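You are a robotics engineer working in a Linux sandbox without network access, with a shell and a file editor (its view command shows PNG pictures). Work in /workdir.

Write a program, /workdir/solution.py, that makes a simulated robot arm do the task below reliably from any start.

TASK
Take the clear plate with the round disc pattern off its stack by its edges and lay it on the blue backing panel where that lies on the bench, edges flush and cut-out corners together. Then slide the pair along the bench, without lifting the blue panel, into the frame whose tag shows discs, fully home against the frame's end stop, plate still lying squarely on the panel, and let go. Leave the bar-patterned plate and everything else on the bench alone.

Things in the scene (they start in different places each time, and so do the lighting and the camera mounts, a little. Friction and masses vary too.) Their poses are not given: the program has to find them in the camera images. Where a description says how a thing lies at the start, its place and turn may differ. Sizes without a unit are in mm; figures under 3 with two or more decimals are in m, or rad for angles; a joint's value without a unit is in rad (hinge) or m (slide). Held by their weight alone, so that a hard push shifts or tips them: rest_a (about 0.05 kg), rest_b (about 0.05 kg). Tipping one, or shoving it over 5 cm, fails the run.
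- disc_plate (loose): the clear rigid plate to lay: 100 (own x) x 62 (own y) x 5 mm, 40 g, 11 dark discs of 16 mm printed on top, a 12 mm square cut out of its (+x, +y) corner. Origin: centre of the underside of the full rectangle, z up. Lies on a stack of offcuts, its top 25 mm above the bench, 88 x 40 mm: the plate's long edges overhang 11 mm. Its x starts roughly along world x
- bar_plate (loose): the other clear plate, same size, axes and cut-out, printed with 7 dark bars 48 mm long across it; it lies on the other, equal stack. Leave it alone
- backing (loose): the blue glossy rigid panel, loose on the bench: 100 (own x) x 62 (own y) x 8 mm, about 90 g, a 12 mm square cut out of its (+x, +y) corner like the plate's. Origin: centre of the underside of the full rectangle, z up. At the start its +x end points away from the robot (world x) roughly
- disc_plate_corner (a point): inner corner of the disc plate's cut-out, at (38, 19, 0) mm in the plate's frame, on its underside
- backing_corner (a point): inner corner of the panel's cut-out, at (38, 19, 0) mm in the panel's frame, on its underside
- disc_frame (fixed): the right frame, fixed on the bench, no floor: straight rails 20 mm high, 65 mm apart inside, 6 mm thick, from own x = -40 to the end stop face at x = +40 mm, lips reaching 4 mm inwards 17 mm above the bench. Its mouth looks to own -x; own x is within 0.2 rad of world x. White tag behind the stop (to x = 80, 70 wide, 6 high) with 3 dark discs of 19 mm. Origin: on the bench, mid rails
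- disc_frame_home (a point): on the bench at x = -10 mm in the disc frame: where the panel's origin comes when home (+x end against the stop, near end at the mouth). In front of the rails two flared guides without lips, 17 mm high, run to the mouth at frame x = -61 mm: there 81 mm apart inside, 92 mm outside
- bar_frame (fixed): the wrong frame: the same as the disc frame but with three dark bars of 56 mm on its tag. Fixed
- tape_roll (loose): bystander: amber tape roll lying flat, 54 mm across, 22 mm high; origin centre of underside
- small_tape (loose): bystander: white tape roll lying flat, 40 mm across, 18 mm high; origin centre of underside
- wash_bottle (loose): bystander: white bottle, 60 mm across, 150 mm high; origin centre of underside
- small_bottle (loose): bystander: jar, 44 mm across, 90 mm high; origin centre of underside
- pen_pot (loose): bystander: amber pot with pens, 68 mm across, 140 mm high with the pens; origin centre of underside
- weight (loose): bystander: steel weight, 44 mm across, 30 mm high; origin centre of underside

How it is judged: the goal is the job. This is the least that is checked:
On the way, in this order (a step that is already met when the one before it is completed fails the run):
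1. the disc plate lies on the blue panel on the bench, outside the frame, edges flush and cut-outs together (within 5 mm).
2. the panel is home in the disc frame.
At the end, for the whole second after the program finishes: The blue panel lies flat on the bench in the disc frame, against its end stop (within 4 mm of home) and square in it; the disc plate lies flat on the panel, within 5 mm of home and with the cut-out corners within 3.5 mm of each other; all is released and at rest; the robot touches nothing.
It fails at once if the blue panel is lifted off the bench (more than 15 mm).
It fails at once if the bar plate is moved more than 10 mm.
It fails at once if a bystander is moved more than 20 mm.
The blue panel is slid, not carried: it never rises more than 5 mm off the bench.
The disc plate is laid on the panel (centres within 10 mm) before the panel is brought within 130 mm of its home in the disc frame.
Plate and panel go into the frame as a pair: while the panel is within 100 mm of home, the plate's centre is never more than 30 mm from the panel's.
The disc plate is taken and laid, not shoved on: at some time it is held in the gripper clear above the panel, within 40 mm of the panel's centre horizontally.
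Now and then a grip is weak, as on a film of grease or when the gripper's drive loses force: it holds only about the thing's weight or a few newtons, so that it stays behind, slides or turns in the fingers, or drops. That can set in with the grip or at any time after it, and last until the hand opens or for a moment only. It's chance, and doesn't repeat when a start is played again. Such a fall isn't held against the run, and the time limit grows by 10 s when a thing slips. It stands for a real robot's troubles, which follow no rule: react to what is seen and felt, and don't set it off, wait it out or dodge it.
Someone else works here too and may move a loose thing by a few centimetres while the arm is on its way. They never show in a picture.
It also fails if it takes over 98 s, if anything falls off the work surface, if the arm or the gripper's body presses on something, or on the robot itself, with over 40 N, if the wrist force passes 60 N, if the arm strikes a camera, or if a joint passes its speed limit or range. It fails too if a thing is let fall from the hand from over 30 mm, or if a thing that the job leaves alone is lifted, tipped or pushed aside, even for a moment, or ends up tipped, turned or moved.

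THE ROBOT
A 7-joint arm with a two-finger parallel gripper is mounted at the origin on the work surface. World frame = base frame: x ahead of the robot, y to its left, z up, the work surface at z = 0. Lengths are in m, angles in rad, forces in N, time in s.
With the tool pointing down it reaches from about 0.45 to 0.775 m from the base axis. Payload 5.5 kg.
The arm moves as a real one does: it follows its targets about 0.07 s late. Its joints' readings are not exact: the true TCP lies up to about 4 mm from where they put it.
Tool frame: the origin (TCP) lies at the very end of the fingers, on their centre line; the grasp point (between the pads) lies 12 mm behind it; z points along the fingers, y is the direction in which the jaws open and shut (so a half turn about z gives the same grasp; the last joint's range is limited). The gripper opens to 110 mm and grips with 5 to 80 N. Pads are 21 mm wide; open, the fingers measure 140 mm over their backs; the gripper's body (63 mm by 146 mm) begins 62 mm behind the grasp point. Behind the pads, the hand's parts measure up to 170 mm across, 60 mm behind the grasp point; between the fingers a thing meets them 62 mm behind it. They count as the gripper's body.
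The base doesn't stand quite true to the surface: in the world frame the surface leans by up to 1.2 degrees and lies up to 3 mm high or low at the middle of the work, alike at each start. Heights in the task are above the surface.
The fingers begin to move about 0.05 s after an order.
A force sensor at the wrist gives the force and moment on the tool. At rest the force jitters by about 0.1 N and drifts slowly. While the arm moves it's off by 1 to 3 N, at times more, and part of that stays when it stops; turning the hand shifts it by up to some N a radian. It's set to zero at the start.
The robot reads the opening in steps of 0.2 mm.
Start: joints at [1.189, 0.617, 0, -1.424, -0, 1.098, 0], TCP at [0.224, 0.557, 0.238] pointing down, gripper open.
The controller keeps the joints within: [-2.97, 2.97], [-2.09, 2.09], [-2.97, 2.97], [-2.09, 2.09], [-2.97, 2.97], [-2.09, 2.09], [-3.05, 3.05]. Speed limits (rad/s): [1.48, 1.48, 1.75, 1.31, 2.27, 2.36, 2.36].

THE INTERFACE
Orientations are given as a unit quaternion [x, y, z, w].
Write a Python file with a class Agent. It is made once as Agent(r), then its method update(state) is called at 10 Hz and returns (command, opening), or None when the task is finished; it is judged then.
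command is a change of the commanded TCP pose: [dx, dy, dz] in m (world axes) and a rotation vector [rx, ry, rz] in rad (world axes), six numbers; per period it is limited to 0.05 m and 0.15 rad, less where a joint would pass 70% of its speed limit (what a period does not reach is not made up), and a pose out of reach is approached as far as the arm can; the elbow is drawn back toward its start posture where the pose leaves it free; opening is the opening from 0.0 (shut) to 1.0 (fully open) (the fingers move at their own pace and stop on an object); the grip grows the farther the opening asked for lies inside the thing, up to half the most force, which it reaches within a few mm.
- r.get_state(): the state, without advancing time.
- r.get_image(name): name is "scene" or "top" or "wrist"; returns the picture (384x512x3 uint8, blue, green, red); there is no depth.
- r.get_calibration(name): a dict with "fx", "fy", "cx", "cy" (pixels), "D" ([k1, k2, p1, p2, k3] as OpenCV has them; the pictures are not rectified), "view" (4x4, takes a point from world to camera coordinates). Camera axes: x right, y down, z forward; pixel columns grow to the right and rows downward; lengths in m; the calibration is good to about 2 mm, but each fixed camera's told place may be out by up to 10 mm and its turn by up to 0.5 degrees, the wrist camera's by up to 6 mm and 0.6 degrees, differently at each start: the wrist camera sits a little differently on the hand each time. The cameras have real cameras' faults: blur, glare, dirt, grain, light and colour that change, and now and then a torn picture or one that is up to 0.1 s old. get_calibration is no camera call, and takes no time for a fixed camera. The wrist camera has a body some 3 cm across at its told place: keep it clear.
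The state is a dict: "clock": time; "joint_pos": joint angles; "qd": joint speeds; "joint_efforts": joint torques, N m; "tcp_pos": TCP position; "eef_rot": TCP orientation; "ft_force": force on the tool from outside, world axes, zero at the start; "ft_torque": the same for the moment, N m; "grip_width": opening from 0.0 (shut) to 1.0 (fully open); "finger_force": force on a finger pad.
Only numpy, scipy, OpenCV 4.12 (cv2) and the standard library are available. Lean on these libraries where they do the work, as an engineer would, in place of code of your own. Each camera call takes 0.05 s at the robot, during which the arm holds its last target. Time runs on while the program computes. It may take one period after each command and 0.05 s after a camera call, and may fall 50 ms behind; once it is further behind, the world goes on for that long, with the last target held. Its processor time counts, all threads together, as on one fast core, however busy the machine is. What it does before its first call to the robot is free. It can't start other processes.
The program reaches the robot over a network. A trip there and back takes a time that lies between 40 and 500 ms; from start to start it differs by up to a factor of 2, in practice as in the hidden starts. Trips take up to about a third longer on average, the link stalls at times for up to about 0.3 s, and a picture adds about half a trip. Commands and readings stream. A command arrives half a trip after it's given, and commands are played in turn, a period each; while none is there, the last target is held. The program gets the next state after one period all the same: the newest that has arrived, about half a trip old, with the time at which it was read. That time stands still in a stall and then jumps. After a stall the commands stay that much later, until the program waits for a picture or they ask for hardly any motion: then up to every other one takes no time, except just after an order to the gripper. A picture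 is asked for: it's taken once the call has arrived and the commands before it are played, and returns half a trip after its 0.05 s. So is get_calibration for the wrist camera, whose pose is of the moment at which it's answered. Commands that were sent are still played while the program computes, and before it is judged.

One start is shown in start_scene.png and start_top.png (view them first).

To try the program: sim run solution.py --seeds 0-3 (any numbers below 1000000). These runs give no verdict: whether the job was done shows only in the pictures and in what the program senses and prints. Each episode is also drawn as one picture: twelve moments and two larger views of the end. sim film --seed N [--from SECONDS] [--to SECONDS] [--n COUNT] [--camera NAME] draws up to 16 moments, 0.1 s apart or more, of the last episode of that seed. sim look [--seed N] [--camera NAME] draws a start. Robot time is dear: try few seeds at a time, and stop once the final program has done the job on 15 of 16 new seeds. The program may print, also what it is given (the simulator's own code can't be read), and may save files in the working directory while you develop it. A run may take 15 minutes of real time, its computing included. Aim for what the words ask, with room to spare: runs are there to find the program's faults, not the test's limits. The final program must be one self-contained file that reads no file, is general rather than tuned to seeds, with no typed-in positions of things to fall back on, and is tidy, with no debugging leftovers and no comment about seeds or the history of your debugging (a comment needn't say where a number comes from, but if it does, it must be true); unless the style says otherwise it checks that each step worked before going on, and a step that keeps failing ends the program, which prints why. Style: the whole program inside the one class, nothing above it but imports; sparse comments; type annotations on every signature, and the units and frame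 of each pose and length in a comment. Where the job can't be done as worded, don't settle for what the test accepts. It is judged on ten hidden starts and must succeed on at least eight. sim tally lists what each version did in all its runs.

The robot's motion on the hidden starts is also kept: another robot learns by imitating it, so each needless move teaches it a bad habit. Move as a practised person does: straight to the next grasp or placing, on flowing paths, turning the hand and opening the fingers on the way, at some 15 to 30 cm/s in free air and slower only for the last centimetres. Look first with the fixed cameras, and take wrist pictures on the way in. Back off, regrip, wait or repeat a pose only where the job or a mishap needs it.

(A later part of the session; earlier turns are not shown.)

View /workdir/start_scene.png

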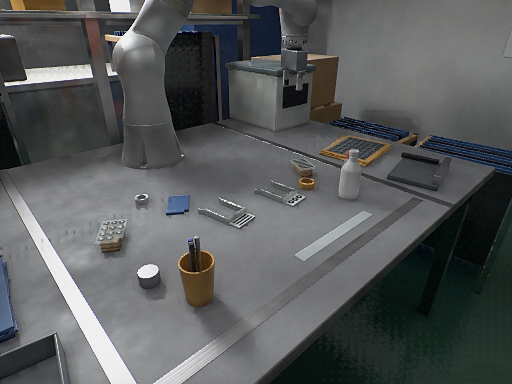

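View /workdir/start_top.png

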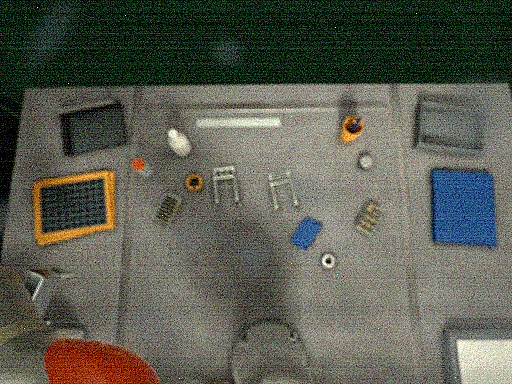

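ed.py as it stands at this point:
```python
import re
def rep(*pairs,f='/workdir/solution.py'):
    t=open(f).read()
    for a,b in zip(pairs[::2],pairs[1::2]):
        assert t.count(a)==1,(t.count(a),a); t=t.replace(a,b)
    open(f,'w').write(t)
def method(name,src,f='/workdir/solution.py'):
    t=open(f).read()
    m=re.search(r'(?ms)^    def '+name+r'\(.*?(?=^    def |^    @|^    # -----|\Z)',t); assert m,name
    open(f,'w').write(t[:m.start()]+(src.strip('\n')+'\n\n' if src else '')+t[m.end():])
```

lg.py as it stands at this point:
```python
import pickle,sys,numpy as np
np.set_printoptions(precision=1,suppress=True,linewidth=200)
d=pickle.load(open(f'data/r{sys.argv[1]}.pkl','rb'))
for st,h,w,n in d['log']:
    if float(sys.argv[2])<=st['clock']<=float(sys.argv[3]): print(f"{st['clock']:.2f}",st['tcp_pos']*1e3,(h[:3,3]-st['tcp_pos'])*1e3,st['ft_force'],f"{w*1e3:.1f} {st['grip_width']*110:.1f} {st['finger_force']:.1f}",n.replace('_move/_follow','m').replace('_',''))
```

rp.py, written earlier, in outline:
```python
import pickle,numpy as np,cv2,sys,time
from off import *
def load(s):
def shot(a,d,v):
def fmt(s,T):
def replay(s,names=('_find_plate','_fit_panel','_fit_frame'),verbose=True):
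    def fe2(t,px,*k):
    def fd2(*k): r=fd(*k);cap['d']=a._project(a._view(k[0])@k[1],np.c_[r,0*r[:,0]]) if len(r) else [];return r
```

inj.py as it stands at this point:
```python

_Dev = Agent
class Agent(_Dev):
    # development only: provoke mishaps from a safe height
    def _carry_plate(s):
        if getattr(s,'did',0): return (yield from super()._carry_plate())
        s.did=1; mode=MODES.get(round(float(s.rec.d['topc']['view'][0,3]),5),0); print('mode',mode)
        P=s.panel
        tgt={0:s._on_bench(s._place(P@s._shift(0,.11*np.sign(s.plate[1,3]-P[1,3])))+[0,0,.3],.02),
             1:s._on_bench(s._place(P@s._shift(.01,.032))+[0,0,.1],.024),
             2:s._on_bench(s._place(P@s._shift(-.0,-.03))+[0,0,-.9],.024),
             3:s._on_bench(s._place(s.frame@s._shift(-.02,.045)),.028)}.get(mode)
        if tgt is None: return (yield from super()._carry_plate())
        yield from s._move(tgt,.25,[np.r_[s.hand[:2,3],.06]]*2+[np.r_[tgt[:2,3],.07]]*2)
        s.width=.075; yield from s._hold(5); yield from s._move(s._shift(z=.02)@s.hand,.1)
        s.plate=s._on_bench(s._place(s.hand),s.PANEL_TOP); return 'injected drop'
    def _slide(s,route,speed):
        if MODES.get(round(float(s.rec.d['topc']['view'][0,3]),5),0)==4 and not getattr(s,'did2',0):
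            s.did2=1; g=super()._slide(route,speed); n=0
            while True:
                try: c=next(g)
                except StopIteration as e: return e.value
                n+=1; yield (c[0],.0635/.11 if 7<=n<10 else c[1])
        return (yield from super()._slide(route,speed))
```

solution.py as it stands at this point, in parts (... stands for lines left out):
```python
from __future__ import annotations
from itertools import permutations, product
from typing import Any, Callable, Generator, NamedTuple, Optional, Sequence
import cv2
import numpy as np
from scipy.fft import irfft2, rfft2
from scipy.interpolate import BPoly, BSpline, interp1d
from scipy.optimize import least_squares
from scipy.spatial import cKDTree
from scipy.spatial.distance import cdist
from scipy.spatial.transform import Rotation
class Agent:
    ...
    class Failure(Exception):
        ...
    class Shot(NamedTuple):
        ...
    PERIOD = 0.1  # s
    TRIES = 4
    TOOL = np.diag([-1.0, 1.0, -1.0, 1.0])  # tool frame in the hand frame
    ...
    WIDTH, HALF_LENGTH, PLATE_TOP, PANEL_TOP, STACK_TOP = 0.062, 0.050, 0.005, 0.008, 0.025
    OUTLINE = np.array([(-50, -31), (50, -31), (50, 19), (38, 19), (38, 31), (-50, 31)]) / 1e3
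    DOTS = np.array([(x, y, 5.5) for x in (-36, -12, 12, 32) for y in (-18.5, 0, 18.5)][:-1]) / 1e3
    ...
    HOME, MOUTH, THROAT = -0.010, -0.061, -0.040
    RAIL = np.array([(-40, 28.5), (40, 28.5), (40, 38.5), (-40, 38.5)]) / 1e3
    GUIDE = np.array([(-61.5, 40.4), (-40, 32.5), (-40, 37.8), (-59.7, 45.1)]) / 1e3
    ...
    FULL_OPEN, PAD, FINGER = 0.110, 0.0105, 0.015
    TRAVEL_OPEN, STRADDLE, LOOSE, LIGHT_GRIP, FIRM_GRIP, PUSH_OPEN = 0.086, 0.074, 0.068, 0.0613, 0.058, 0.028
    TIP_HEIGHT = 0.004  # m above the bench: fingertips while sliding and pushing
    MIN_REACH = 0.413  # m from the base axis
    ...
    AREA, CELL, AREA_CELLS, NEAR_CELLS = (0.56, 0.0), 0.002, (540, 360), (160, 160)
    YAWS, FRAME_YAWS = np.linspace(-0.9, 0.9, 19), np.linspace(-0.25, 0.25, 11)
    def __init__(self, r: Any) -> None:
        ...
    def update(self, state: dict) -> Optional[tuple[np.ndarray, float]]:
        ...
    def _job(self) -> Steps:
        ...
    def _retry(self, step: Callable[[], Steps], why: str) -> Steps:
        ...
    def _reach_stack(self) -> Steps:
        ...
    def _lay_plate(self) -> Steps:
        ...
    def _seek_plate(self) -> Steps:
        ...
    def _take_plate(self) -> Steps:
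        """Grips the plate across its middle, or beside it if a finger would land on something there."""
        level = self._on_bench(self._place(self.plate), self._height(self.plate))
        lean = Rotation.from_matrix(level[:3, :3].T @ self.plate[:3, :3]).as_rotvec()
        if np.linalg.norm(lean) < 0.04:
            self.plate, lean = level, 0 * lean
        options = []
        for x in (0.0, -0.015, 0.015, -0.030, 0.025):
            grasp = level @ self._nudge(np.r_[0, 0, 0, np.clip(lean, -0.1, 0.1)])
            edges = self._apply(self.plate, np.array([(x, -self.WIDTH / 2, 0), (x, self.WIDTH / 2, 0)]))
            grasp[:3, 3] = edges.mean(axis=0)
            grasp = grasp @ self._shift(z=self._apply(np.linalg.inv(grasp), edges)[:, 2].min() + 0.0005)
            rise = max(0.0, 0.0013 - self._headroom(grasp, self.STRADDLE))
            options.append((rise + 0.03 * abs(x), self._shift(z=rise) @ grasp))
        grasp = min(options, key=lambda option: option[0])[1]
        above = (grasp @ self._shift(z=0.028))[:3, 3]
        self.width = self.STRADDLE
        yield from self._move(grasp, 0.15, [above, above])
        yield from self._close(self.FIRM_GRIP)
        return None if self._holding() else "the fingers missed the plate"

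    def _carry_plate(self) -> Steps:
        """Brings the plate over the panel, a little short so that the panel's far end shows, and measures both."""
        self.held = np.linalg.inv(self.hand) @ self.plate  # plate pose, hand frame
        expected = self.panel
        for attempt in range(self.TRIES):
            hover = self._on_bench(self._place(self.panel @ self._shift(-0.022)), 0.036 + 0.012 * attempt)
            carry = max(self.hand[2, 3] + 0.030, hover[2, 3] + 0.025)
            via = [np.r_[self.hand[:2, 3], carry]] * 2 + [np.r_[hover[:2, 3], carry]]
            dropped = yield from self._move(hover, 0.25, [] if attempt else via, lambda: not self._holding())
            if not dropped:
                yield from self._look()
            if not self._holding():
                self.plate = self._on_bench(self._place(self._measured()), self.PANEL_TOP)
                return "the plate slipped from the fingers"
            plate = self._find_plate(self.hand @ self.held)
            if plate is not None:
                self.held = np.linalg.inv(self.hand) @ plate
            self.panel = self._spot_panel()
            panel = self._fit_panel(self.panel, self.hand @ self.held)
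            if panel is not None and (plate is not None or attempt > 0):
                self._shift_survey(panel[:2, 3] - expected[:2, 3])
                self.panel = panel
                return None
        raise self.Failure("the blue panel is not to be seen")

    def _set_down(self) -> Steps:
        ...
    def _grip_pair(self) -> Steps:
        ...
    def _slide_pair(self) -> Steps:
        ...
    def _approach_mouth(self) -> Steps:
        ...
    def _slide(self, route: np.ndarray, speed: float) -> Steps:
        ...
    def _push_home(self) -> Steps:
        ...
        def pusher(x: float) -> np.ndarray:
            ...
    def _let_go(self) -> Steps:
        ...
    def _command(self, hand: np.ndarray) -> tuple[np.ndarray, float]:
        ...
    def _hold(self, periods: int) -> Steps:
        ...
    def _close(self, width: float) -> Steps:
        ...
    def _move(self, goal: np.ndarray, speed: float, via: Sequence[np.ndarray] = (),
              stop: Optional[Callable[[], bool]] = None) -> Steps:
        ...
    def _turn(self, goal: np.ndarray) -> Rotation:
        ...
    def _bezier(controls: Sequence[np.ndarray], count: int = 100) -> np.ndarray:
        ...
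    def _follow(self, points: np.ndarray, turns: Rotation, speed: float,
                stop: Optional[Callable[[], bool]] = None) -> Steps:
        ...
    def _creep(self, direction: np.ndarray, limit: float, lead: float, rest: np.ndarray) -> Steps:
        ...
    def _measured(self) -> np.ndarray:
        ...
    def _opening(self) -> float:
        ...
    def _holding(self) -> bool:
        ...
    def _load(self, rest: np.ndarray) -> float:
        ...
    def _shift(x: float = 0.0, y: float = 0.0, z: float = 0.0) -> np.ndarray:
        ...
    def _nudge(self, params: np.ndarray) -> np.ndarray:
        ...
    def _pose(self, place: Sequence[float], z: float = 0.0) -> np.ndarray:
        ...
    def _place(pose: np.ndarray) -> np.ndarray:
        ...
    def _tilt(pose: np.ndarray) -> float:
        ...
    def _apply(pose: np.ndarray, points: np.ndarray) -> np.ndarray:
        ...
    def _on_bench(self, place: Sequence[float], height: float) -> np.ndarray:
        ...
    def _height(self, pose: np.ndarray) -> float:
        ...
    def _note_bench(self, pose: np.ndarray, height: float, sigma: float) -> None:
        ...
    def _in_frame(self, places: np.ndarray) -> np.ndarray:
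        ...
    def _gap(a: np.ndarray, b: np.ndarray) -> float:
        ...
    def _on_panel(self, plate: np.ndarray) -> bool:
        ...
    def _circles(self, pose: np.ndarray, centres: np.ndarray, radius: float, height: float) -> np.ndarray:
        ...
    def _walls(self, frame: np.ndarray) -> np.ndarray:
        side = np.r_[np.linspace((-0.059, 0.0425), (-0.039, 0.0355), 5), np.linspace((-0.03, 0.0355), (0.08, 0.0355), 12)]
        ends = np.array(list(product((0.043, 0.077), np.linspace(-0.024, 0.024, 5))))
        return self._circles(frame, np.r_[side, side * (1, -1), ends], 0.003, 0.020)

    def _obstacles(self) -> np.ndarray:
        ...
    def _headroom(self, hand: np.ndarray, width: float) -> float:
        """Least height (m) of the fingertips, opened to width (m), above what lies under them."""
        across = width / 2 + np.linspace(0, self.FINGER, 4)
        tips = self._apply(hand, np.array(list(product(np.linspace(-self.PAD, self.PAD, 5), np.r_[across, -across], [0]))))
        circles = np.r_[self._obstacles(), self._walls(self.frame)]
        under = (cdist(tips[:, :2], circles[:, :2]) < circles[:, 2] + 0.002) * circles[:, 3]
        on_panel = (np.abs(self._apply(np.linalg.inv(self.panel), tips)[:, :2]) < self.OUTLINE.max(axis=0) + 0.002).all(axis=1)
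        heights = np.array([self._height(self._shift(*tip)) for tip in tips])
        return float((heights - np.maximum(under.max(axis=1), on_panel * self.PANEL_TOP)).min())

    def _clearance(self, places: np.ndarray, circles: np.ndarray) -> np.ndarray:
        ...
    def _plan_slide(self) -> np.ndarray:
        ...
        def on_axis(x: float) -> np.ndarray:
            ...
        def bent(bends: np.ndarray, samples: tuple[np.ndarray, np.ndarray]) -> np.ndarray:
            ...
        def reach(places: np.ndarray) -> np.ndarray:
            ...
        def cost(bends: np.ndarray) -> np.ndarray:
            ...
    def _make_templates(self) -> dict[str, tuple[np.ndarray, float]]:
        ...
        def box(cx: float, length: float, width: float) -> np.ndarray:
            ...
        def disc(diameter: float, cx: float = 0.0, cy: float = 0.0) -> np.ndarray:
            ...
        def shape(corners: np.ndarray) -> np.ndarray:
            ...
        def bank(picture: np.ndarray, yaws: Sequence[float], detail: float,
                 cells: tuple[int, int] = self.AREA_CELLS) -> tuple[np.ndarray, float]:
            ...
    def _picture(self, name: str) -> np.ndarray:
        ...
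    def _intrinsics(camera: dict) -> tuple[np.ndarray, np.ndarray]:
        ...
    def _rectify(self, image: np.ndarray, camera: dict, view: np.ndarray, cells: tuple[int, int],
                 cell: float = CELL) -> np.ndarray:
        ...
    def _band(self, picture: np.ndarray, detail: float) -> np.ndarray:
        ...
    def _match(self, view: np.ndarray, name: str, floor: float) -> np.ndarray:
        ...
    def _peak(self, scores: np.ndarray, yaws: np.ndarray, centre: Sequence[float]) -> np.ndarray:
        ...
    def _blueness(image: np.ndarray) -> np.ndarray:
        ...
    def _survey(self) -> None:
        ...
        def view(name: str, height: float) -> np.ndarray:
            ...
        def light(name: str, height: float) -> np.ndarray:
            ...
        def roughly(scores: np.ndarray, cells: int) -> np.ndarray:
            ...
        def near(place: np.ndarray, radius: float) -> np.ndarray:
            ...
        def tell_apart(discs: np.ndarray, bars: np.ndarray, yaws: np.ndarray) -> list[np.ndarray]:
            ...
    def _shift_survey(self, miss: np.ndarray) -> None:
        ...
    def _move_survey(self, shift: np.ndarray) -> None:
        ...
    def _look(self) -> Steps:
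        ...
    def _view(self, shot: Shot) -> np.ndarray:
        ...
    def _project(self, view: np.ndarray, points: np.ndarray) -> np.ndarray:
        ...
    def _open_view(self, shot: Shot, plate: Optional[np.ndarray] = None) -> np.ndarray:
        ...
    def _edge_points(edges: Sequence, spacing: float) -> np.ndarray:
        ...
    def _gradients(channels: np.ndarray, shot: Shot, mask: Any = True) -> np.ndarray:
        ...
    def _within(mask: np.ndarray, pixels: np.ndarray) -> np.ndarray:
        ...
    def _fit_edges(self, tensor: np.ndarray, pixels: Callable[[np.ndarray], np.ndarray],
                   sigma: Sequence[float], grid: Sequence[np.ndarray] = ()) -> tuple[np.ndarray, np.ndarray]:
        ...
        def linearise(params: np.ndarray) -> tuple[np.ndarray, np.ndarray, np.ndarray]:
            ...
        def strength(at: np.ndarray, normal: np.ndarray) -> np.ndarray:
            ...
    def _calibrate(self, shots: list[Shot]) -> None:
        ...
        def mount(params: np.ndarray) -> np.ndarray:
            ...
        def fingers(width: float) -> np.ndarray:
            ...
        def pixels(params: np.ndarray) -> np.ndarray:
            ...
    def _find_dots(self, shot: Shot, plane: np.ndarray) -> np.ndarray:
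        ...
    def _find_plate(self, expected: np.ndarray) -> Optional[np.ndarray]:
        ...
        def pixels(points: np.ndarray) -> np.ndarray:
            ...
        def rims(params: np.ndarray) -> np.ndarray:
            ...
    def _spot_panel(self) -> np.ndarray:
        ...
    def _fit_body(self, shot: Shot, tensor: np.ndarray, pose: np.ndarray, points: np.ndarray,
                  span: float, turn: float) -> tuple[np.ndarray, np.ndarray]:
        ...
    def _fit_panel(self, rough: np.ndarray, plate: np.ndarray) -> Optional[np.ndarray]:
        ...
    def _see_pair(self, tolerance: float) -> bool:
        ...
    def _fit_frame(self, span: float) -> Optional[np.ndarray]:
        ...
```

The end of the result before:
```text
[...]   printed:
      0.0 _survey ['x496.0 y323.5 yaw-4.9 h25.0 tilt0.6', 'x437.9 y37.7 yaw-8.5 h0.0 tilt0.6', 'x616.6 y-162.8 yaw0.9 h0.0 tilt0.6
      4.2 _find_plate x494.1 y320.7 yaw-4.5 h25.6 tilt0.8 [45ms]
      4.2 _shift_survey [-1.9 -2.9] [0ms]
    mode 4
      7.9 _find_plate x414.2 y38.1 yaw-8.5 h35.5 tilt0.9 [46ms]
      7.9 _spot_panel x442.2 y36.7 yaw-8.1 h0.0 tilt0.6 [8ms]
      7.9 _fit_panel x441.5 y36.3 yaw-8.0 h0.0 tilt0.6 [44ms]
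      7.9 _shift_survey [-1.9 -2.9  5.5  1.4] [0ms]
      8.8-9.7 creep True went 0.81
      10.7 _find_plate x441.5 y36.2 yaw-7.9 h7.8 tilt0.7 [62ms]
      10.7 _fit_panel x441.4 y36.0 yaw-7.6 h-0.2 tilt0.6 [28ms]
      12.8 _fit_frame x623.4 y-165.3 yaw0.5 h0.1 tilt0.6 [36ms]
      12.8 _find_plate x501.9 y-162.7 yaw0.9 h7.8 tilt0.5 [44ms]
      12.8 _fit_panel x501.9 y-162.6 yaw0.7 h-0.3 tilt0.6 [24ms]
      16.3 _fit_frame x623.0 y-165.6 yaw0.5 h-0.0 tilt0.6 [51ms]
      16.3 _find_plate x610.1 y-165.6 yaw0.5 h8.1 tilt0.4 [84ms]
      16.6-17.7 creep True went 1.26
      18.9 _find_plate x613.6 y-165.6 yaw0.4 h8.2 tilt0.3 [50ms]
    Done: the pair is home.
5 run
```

```bash
cd /workdir; python3 - <<'E'
from ed import *
rep("""            hover = self._on_bench(self._place(self.panel @ self._shift(-0.022)), 0.036 + 0.012 * attempt)
""","""            hover = self._on_bench(self._place(self.panel @ self._shift(-0.022)), 0.036 + 0.012 * attempt)
            hover = hover @ np.linalg.inv(self._pose(self._place(self.held)))
""",
"""        for x in (0.0, -0.015, 0.015, -0.030, 0.025):
""","""        for x, y in product((0.0, -0.015, 0.015, -0.035, 0.025), (0.0, -0.0045, 0.0045)):
""","grasp = grasp @ self._shift(z=self._apply","grasp = grasp @ self._shift(y=y, z=self._apply",
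"""            options.append((rise + 0.03 * abs(x), self._shift(z=rise) @ grasp))
        grasp = min(options, key=lambda option: option[0])[1]
""","""            options.append((rise + 0.03 * abs(x) + 0.1 * abs(y), rise, self._shift(z=rise) @ grasp))
            if rise == 0:
                break
        _, rise, grasp = min(options, key=lambda option: option[0])
        if rise > 0.012:
            raise self.Failure("the plate lies where the fingers cannot get at its edges")
""","circles[:, 2] + 0.002) * circles[:, 3]","circles[:, 2] + 0.0015) * circles[:, 3]",
"np.linspace((-0.03, 0.0355), (0.08, 0.0355), 12)","np.linspace((-0.033, 0.0355), (0.077, 0.0355), 19)")
rep("""==4 and not""",""">=4 and not""","(c[0],.0635/.11 if 7<=n<10 else c[1])","(c[0],.066/.11-1e-3 if 9<=n<(12 if MODES.get(round(float(s.rec.d['topc']['view'][0,3]),5))==4 else 16) else c[1])",f='inj.py')
import pickle
M={round(float(pickle.load(open(f'/workdir/data/s{s}.pkl','rb'))['topc']['view'][0,3]),5):m for s,m in((1,1),(7,3),(9,4),(28,5))}
open('/workdir/inj.py','a').write(f'MODES={M}\n')
E
sed -i 's/if 9<=n<(12 /if 4<=n<(7 /; s/else 16) else/else 12) else/' inj.py; bash goi.sh 1,7,9,28 | grep -v -E "_note|_plan|_calib|drawn|_survey" | cut -c1-130
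```

```text
seed 1: stopped at 98.01 s: out of time (98.01 s, 1.07 s of it while the program computed)
  peaks (forces smoothed over 0.04 s; joint_speed as a share of its limit): {'wrist_N': 57.96, 'joint_speed': 0.33}
  printed:
      5.5 _find_plate x543.7 y-196.7 yaw28.0 h25.6 tilt0.4 [42ms]
    mode 1
      10.7 _find_plate x533.7 y-19.5 yaw22.5 h6.7 tilt10.6 [46ms]
      10.7 _spot_panel x538.2 y-56.4 yaw13.2 h0.0 tilt0.6 [8ms]
    10.7 s: injected drop
      13.5 _find_plate x517.1 y-61.4 yaw13.7 h37.1 tilt4.8 [95ms]
      13.5 _spot_panel x538.7 y-55.1 yaw12.0 h0.0 tilt0.6 [12ms]
      13.5 _fit_panel x537.4 y-55.1 yaw13.2 h0.1 tilt0.6 [44ms]
      14.2-14.6 creep True went -0.38
      15.7 _find_plate x557.8 y-50.6 yaw12.7 h7.7 tilt0.4 [70ms]
      15.7 _fit_panel x557.0 y-50.5 yaw12.6 h-0.3 tilt0.6 [40ms]
      16.6 _fit_frame x679.9 y-18.1 yaw10.6 h0.0 tilt0.6 [33ms]
      16.6 _find_plate x579.6 y-44.9 yaw11.2 h7.7 tilt0.4 [48ms]
      16.6 _fit_panel x578.6 y-44.8 yaw11.1 h-0.2 tilt0.6 [28ms]
      18.1 _spot_panel x579.7 y-44.3 yaw11.0 h0.0 tilt0.6 [15ms]
      18.1 _find_plate x579.8 y-44.9 yaw11.1 h7.7 tilt0.5 [80ms]
      18.1 _fit_panel x579.0 y-44.5 yaw11.4 h-0.2 tilt0.6 [48ms]
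      19.6 _find_plate x579.7 y-44.9 yaw11.2 h7.7 tilt0.5 [71ms]
      19.6 _fit_panel x578.5 y-44.8 yaw11.2 h-0.3 tilt0.6 [44ms]
    19.6 s: the pair slid in the fingers
seed 7: stopped at 13.03 s: the force at the wrist passed 60 N (13.03 s, 0.72 s of it while the program computed)
  peaks (forces smoothed over 0.04 s; joint_speed as a share of its limit): {'wrist_N': 69.0, 'joint_speed': 0.42}
  printed:
      5.7 _find_plate x519.7 y-210.8 yaw-2.6 h25.6 tilt0.5 [56ms]
    mode 3
      11.9 _find_plate x700.0 y236.8 yaw-11.8 h-0.4 tilt0.8 [82ms]
    11.9 s: injected drop
seed 9: ran (24.48 s, 1.07 s of it while the program computed)
  peaks (forces smoothed over 0.04 s; joint_speed as a share of its limit): {'wrist_N': 13.72, 'joint_speed': 0.38}; upsets: ['bac
  printed:
      6.1 _find_plate x366.1 y-335.1 yaw6.1 h26.2 tilt0.3 [39ms]
    mode 4
      9.4 _find_plate x465.6 y-70.3 yaw-3.9 h35.4 tilt0.3 [41ms]
      9.4 _spot_panel x473.1 y-78.4 yaw-4.3 h0.0 tilt0.6 [8ms]
      9.4 _fit_panel x470.4 y-78.7 yaw-3.5 h-0.0 tilt0.6 [36ms]
      10.0-11.0 creep True went 1.34
      12.0 _find_plate x470.5 y-78.7 yaw-3.5 h7.9 tilt0.5 [43ms]
      12.0 _fit_panel x471.1 y-78.5 yaw-3.7 h-0.2 tilt0.5 [28ms]
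      13.5 _fit_frame x668.8 y-64.9 yaw8.9 h0.1 tilt0.5 [61ms]
      13.5 _find_plate x514.6 y-87.1 yaw-1.3 h7.6 tilt0.4 [64ms]
      13.5 _fit_panel x514.6 y-86.7 yaw-1.6 h-0.0 tilt0.5 [36ms]
      15.0 _spot_panel x516.3 y-87.1 yaw-1.4 h0.0 tilt0.5 [11ms]
      15.0 _find_plate x515.1 y-87.1 yaw-1.4 h7.8 tilt0.4 [68ms]
      15.0 _fit_panel x514.9 y-86.5 yaw-1.7 h-0.1 tilt0.5 [40ms]
      16.4 _find_plate x514.8 y-87.1 yaw-1.3 h7.9 tilt0.4 [45ms]
      16.4 _fit_panel x514.8 y-86.8 yaw-1.5 h-0.2 tilt0.5 [24ms]
    16.4 s: the pair slid in the fingers
      17.4 _fit_frame x668.9 y-65.3 yaw8.6 h0.0 tilt0.5 [69ms]
      17.4 _find_plate x551.6 y-83.2 yaw7.9 h7.9 tilt0.5 [78ms]
      17.4 _fit_panel x551.6 y-82.9 yaw7.7 h-0.2 tilt0.5 [48ms]
      20.7 _fit_frame x668.4 y-65.3 yaw8.5 h0.2 tilt0.5 [48ms]
      20.7 _find_plate x655.8 y-67.5 yaw8.3 h8.3 tilt0.5 [80ms]
      21.0-22.0 creep True went 1.22
      23.1 _find_plate x659.2 y-67.0 yaw8.5 h8.3 tilt0.4 [63ms]
    Done: the pair is home.
seed 28: ran (19.67 s, 0.78 s of it while the program computed)
  peaks (forces smoothed over 0.04 s; joint_speed as a share of its limit): {'wrist_N': 5.94, 'joint_speed': 0.55}
  printed:
      4.7 _find_plate x612.0 y281.2 yaw-32.0 h25.6 tilt0.5 [44ms]
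    mode 5
      8.2 _find_plate x526.4 y161.0 yaw3.1 h-0.1 tilt0.7 [54ms]
      8.2 _spot_panel x492.8 y93.8 yaw2.6 h0.0 tilt0.6 [8ms]
    8.2 s: the plate slipped from the fingers
      11.7 _find_plate x526.0 y161.0 yaw3.1 h-0.0 tilt0.7 [47ms]
      11.7 _spot_panel x495.2 y93.7 yaw2.9 h0.0 tilt0.6 [8ms]
    11.7 s: the fingers missed the plate
      15.0 _find_plate x526.0 y161.0 yaw3.1 h-0.1 tilt0.7 [75ms]
      15.0 _spot_panel x495.1 y93.7 yaw2.8 h0.0 tilt0.6 [16ms]
    15.0 s: the fingers missed the plate
      18.3 _find_plate x526.0 y161.0 yaw3.1 h-0.0 tilt0.8 [78ms]
      18.3 _spot_panel x495.1 y93.7 yaw3.0 h0.0 tilt0.6 [20ms]
    18.3 s: the fingers missed the plate
    Stopped: the plate could not be laid flush on the panel
4 run
```

```bash
cd /workdir; python3 lg.py 1 13.8 16 | cut -c1-120;  python3 lg.py 1 19.4 20.3 | cut -c1-120; python3 - <<'E'
from rp import *
o=[x[0] for x in replay(1)][1:8]+[replay(7)[-1][0]]
sheet(o,4)
E
```

View /workdir/o0.png

```text
13.85 [485.6 -68.5  34.3] [ 15.8   5.2 -13. ] [-5.5 -0.7 -0.8] 58.0 60.9 40.0 layplate/setdown/m
13.94 [490.6 -66.6  31.2] [ 12.2   3.8 -16.4] [-5.9 -0.2 -0.1] 58.0 60.9 40.0 layplate/setdown/m
14.05 [496.8 -64.7  26.7] [  6.1   1.9 -15.8] [-5.6 -0.8  1.1] 58.0 60.9 40.0 layplate/setdown/m
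14.14 [501.1 -63.5  21.2] [  1.9   0.7 -11.3] [-3.8 -1.8 -0.3] 58.0 60.9 40.0 layplate/setdown/m
14.24 [502.8 -63.1  15. ] [ 0.2  0.3 -5.1] [-4.8 -1.8 -1. ] 58.0 60.9 40.0 layplate/setdown/creep/creep
14.35 [502.9 -62.9  10.9] [ 0.1  0.1 -1. ] [-5.3 -1.4 -1.5] 58.0 60.9 40.0 layplate/setdown/creep/creep
14.45 [503.  -62.9  10.1] [-0.   0.1  0.1] [-10.1  -2.4  18.4] 58.0 60.9 50.6 layplate/setdown/creep/creep
14.55 [503.  -62.9  10.1] [-0.   0.1  0.1] [-10.1  -2.2  17.3] 68.0 60.9 50.1 layplate/setdown/grippair/hold
14.65 [503.  -62.9  10.2] [1.2 0.4 0. ] [-8.8 -2.2 14.5] 68.0 60.9 48.5 layplate/setdown/grippair/m
14.75 [503.1 -62.8  10.4] [ 6.   1.3 -0.5] [-5.3  1.6 11.2] 68.0 63.3 5.7 layplate/setdown/grippair/m
14.85 [503.5 -62.5  10.5] [12.3  2.5 -1.5] [-7.5  1.3 13.6] 68.0 67.4 6.8 layplate/setdown/grippair/m
14.95 [505.1 -62.5  10.4] [15.6  3.6 -3.4] [-9.4 -3.2 13.8] 68.0 68.0 7.2 layplate/setdown/grippair/m
15.05 [510.  -61.7  10. ] [12.6  3.2 -5.1] [-7.9 -2.8 10.3] 68.0 68.0 5.2 layplate/setdown/grippair/m
15.15 [516.2 -60.2   8.8] [ 6.6  1.7 -4.8] [-7.1 -2.1 10.3] 68.0 68.0 5.3 layplate/setdown/grippair/m
15.25 [521.  -59.    7.2] [ 1.9  0.5 -3.2] [-11.3  -3.3  34.6] 61.3 68.0 17.6 layplate/setdown/grippair/hold
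15.34 [523.1 -59.    6. ] [-0.2  0.5 -2. ] [-15.8  -7.9  60.5] 61.3 68.0 30.6 layplate/setdown/look/hold
15.45 [523.  -58.5   4.3] [ 0.9  0.4 -0.3] [-5.5 -0.9 -0.4] 61.3 65.6 0.0 slidepair/approachmouth/slide/slide/follow
15.78 [522.8 -58.5   4. ] [ 5.2  1.8 -0. ] [-5.5 -1.5  0.7] 61.3 61.7 14.8 slidepair/approachmouth/slide/slide/follow
15.90 [523.3 -58.3   4. ] [11.6  3.7  0. ] [-5.9 -1.2  1.2] 61.3 61.7 14.8 slidepair/approachmouth/slide/slide/follow
15.99 [525.1 -57.8   4. ] [15.7  5.   0. ] [-6.6 -1.7  1.7] 61.3 61.7 14.8 slidepair/approachmouth/slide/slide/follow
19.95 [565.  -47.8   4.1] [0. 0. 0.] [-5.5 -1.  -0.2] 61.3 61.5 13.2 slidepair/approachmouth/slide/slide/follow
20.04 [565.1 -47.8   4.1] [0. 0. 0.] [-5.6 -1.2 -0.2] 61.3 61.5 13.2 slidepair/approachmouth/slide/slide/follow
20.15 [565.1 -47.7   4.1] [ 0.  -0.1  0. ] [-5.5 -0.6 -0.5] 61.3 61.5 13.3 slidepair/approachmouth/slide/slide/follow
20.26 [565.1 -47.7   4.1] [ 0. -0. -0.] [-5.5 -0.6 -0.2] 61.3 61.5 13.3 slidepair/approachmouth/slide/slide/follow
1 _find_plate x543.7 y-196.7 yaw28.0 h25.6 tilt0.4 | was x543.7 y-196.7 yaw28.0 h25.6 tilt0.4 48ms 261
1 _find_plate x533.7 y-19.5 yaw22.5 h6.7 tilt10.6 | was x533.7 y-19.5 yaw22.5 h6.7 tilt10.6 47ms 260
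1 _find_plate x517.1 y-61.4 yaw13.7 h37.1 tilt4.8 | was x517.1 y-61.4 yaw13.7 h37.1 tilt4.8 47ms 259
1 _fit_panel x537.4 y-55.1 yaw13.2 h0.1 tilt0.6 | was x537.4 y-55.1 yaw13.2 h0.1 tilt0.6 71ms 113
1 _find_plate x557.8 y-50.6 yaw12.7 h7.7 tilt0.4 | was x557.8 y-50.6 yaw12.7 h7.7 tilt0.4 173ms 256
1 _fit_panel x557.0 y-50.5 yaw12.6 h-0.3 tilt0.6 | was x557.0 y-50.5 yaw12.6 h-0.3 tilt0.6 103ms 130
1 _fit_frame x679.9 y-18.1 yaw10.6 h0.0 tilt0.6 | was x679.9 y-18.1 yaw10.6 h0.0 tilt0.6 127ms 68
1 _find_plate x579.6 y-44.9 yaw11.2 h7.7 tilt0.4 | was x579.6 y-44.9 yaw11.2 h7.7 tilt0.4 192ms 255
1 _fit_panel x578.6 y-44.8 yaw11.1 h-0.2 tilt0.6 | was x578.6 y-44.8 yaw11.1 h-0.2 tilt0.6 80ms 125
1 _find_plate x579.8 y-44.9 yaw11.1 h7.7 tilt0.5 | was x579.8 y-44.9 yaw11.1 h7.7 tilt0.5 161ms 256
1 _fit_panel x579.0 y-44.5 yaw11.4 h-0.2 tilt0.6 | was x579.0 y-44.5 yaw11.4 h-0.2 tilt0.6 108ms 139
1 _find_plate x579.7 y-44.9 yaw11.2 h7.7 tilt0.5 | was x579.7 y-44.9 yaw11.2 h7.7 tilt0.5 160ms 255
1 _fit_panel x578.5 y-44.8 yaw11.2 h-0.3 tilt0.6 | was x578.5 y-44.8 yaw11.2 h-0.3 tilt0.6 110ms 111
7 _find_plate x519.7 y-210.8 yaw-2.6 h25.6 tilt0.5 | was x519.7 y-210.8 yaw-2.6 h25.6 tilt0.5 45ms 263
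7 _find_plate x700.0 y236.8 yaw-11.8 h-0.4 tilt0.8 | was x700.0 y236.8 yaw-11.8 h-0.4 tilt0.8 61ms 257
```

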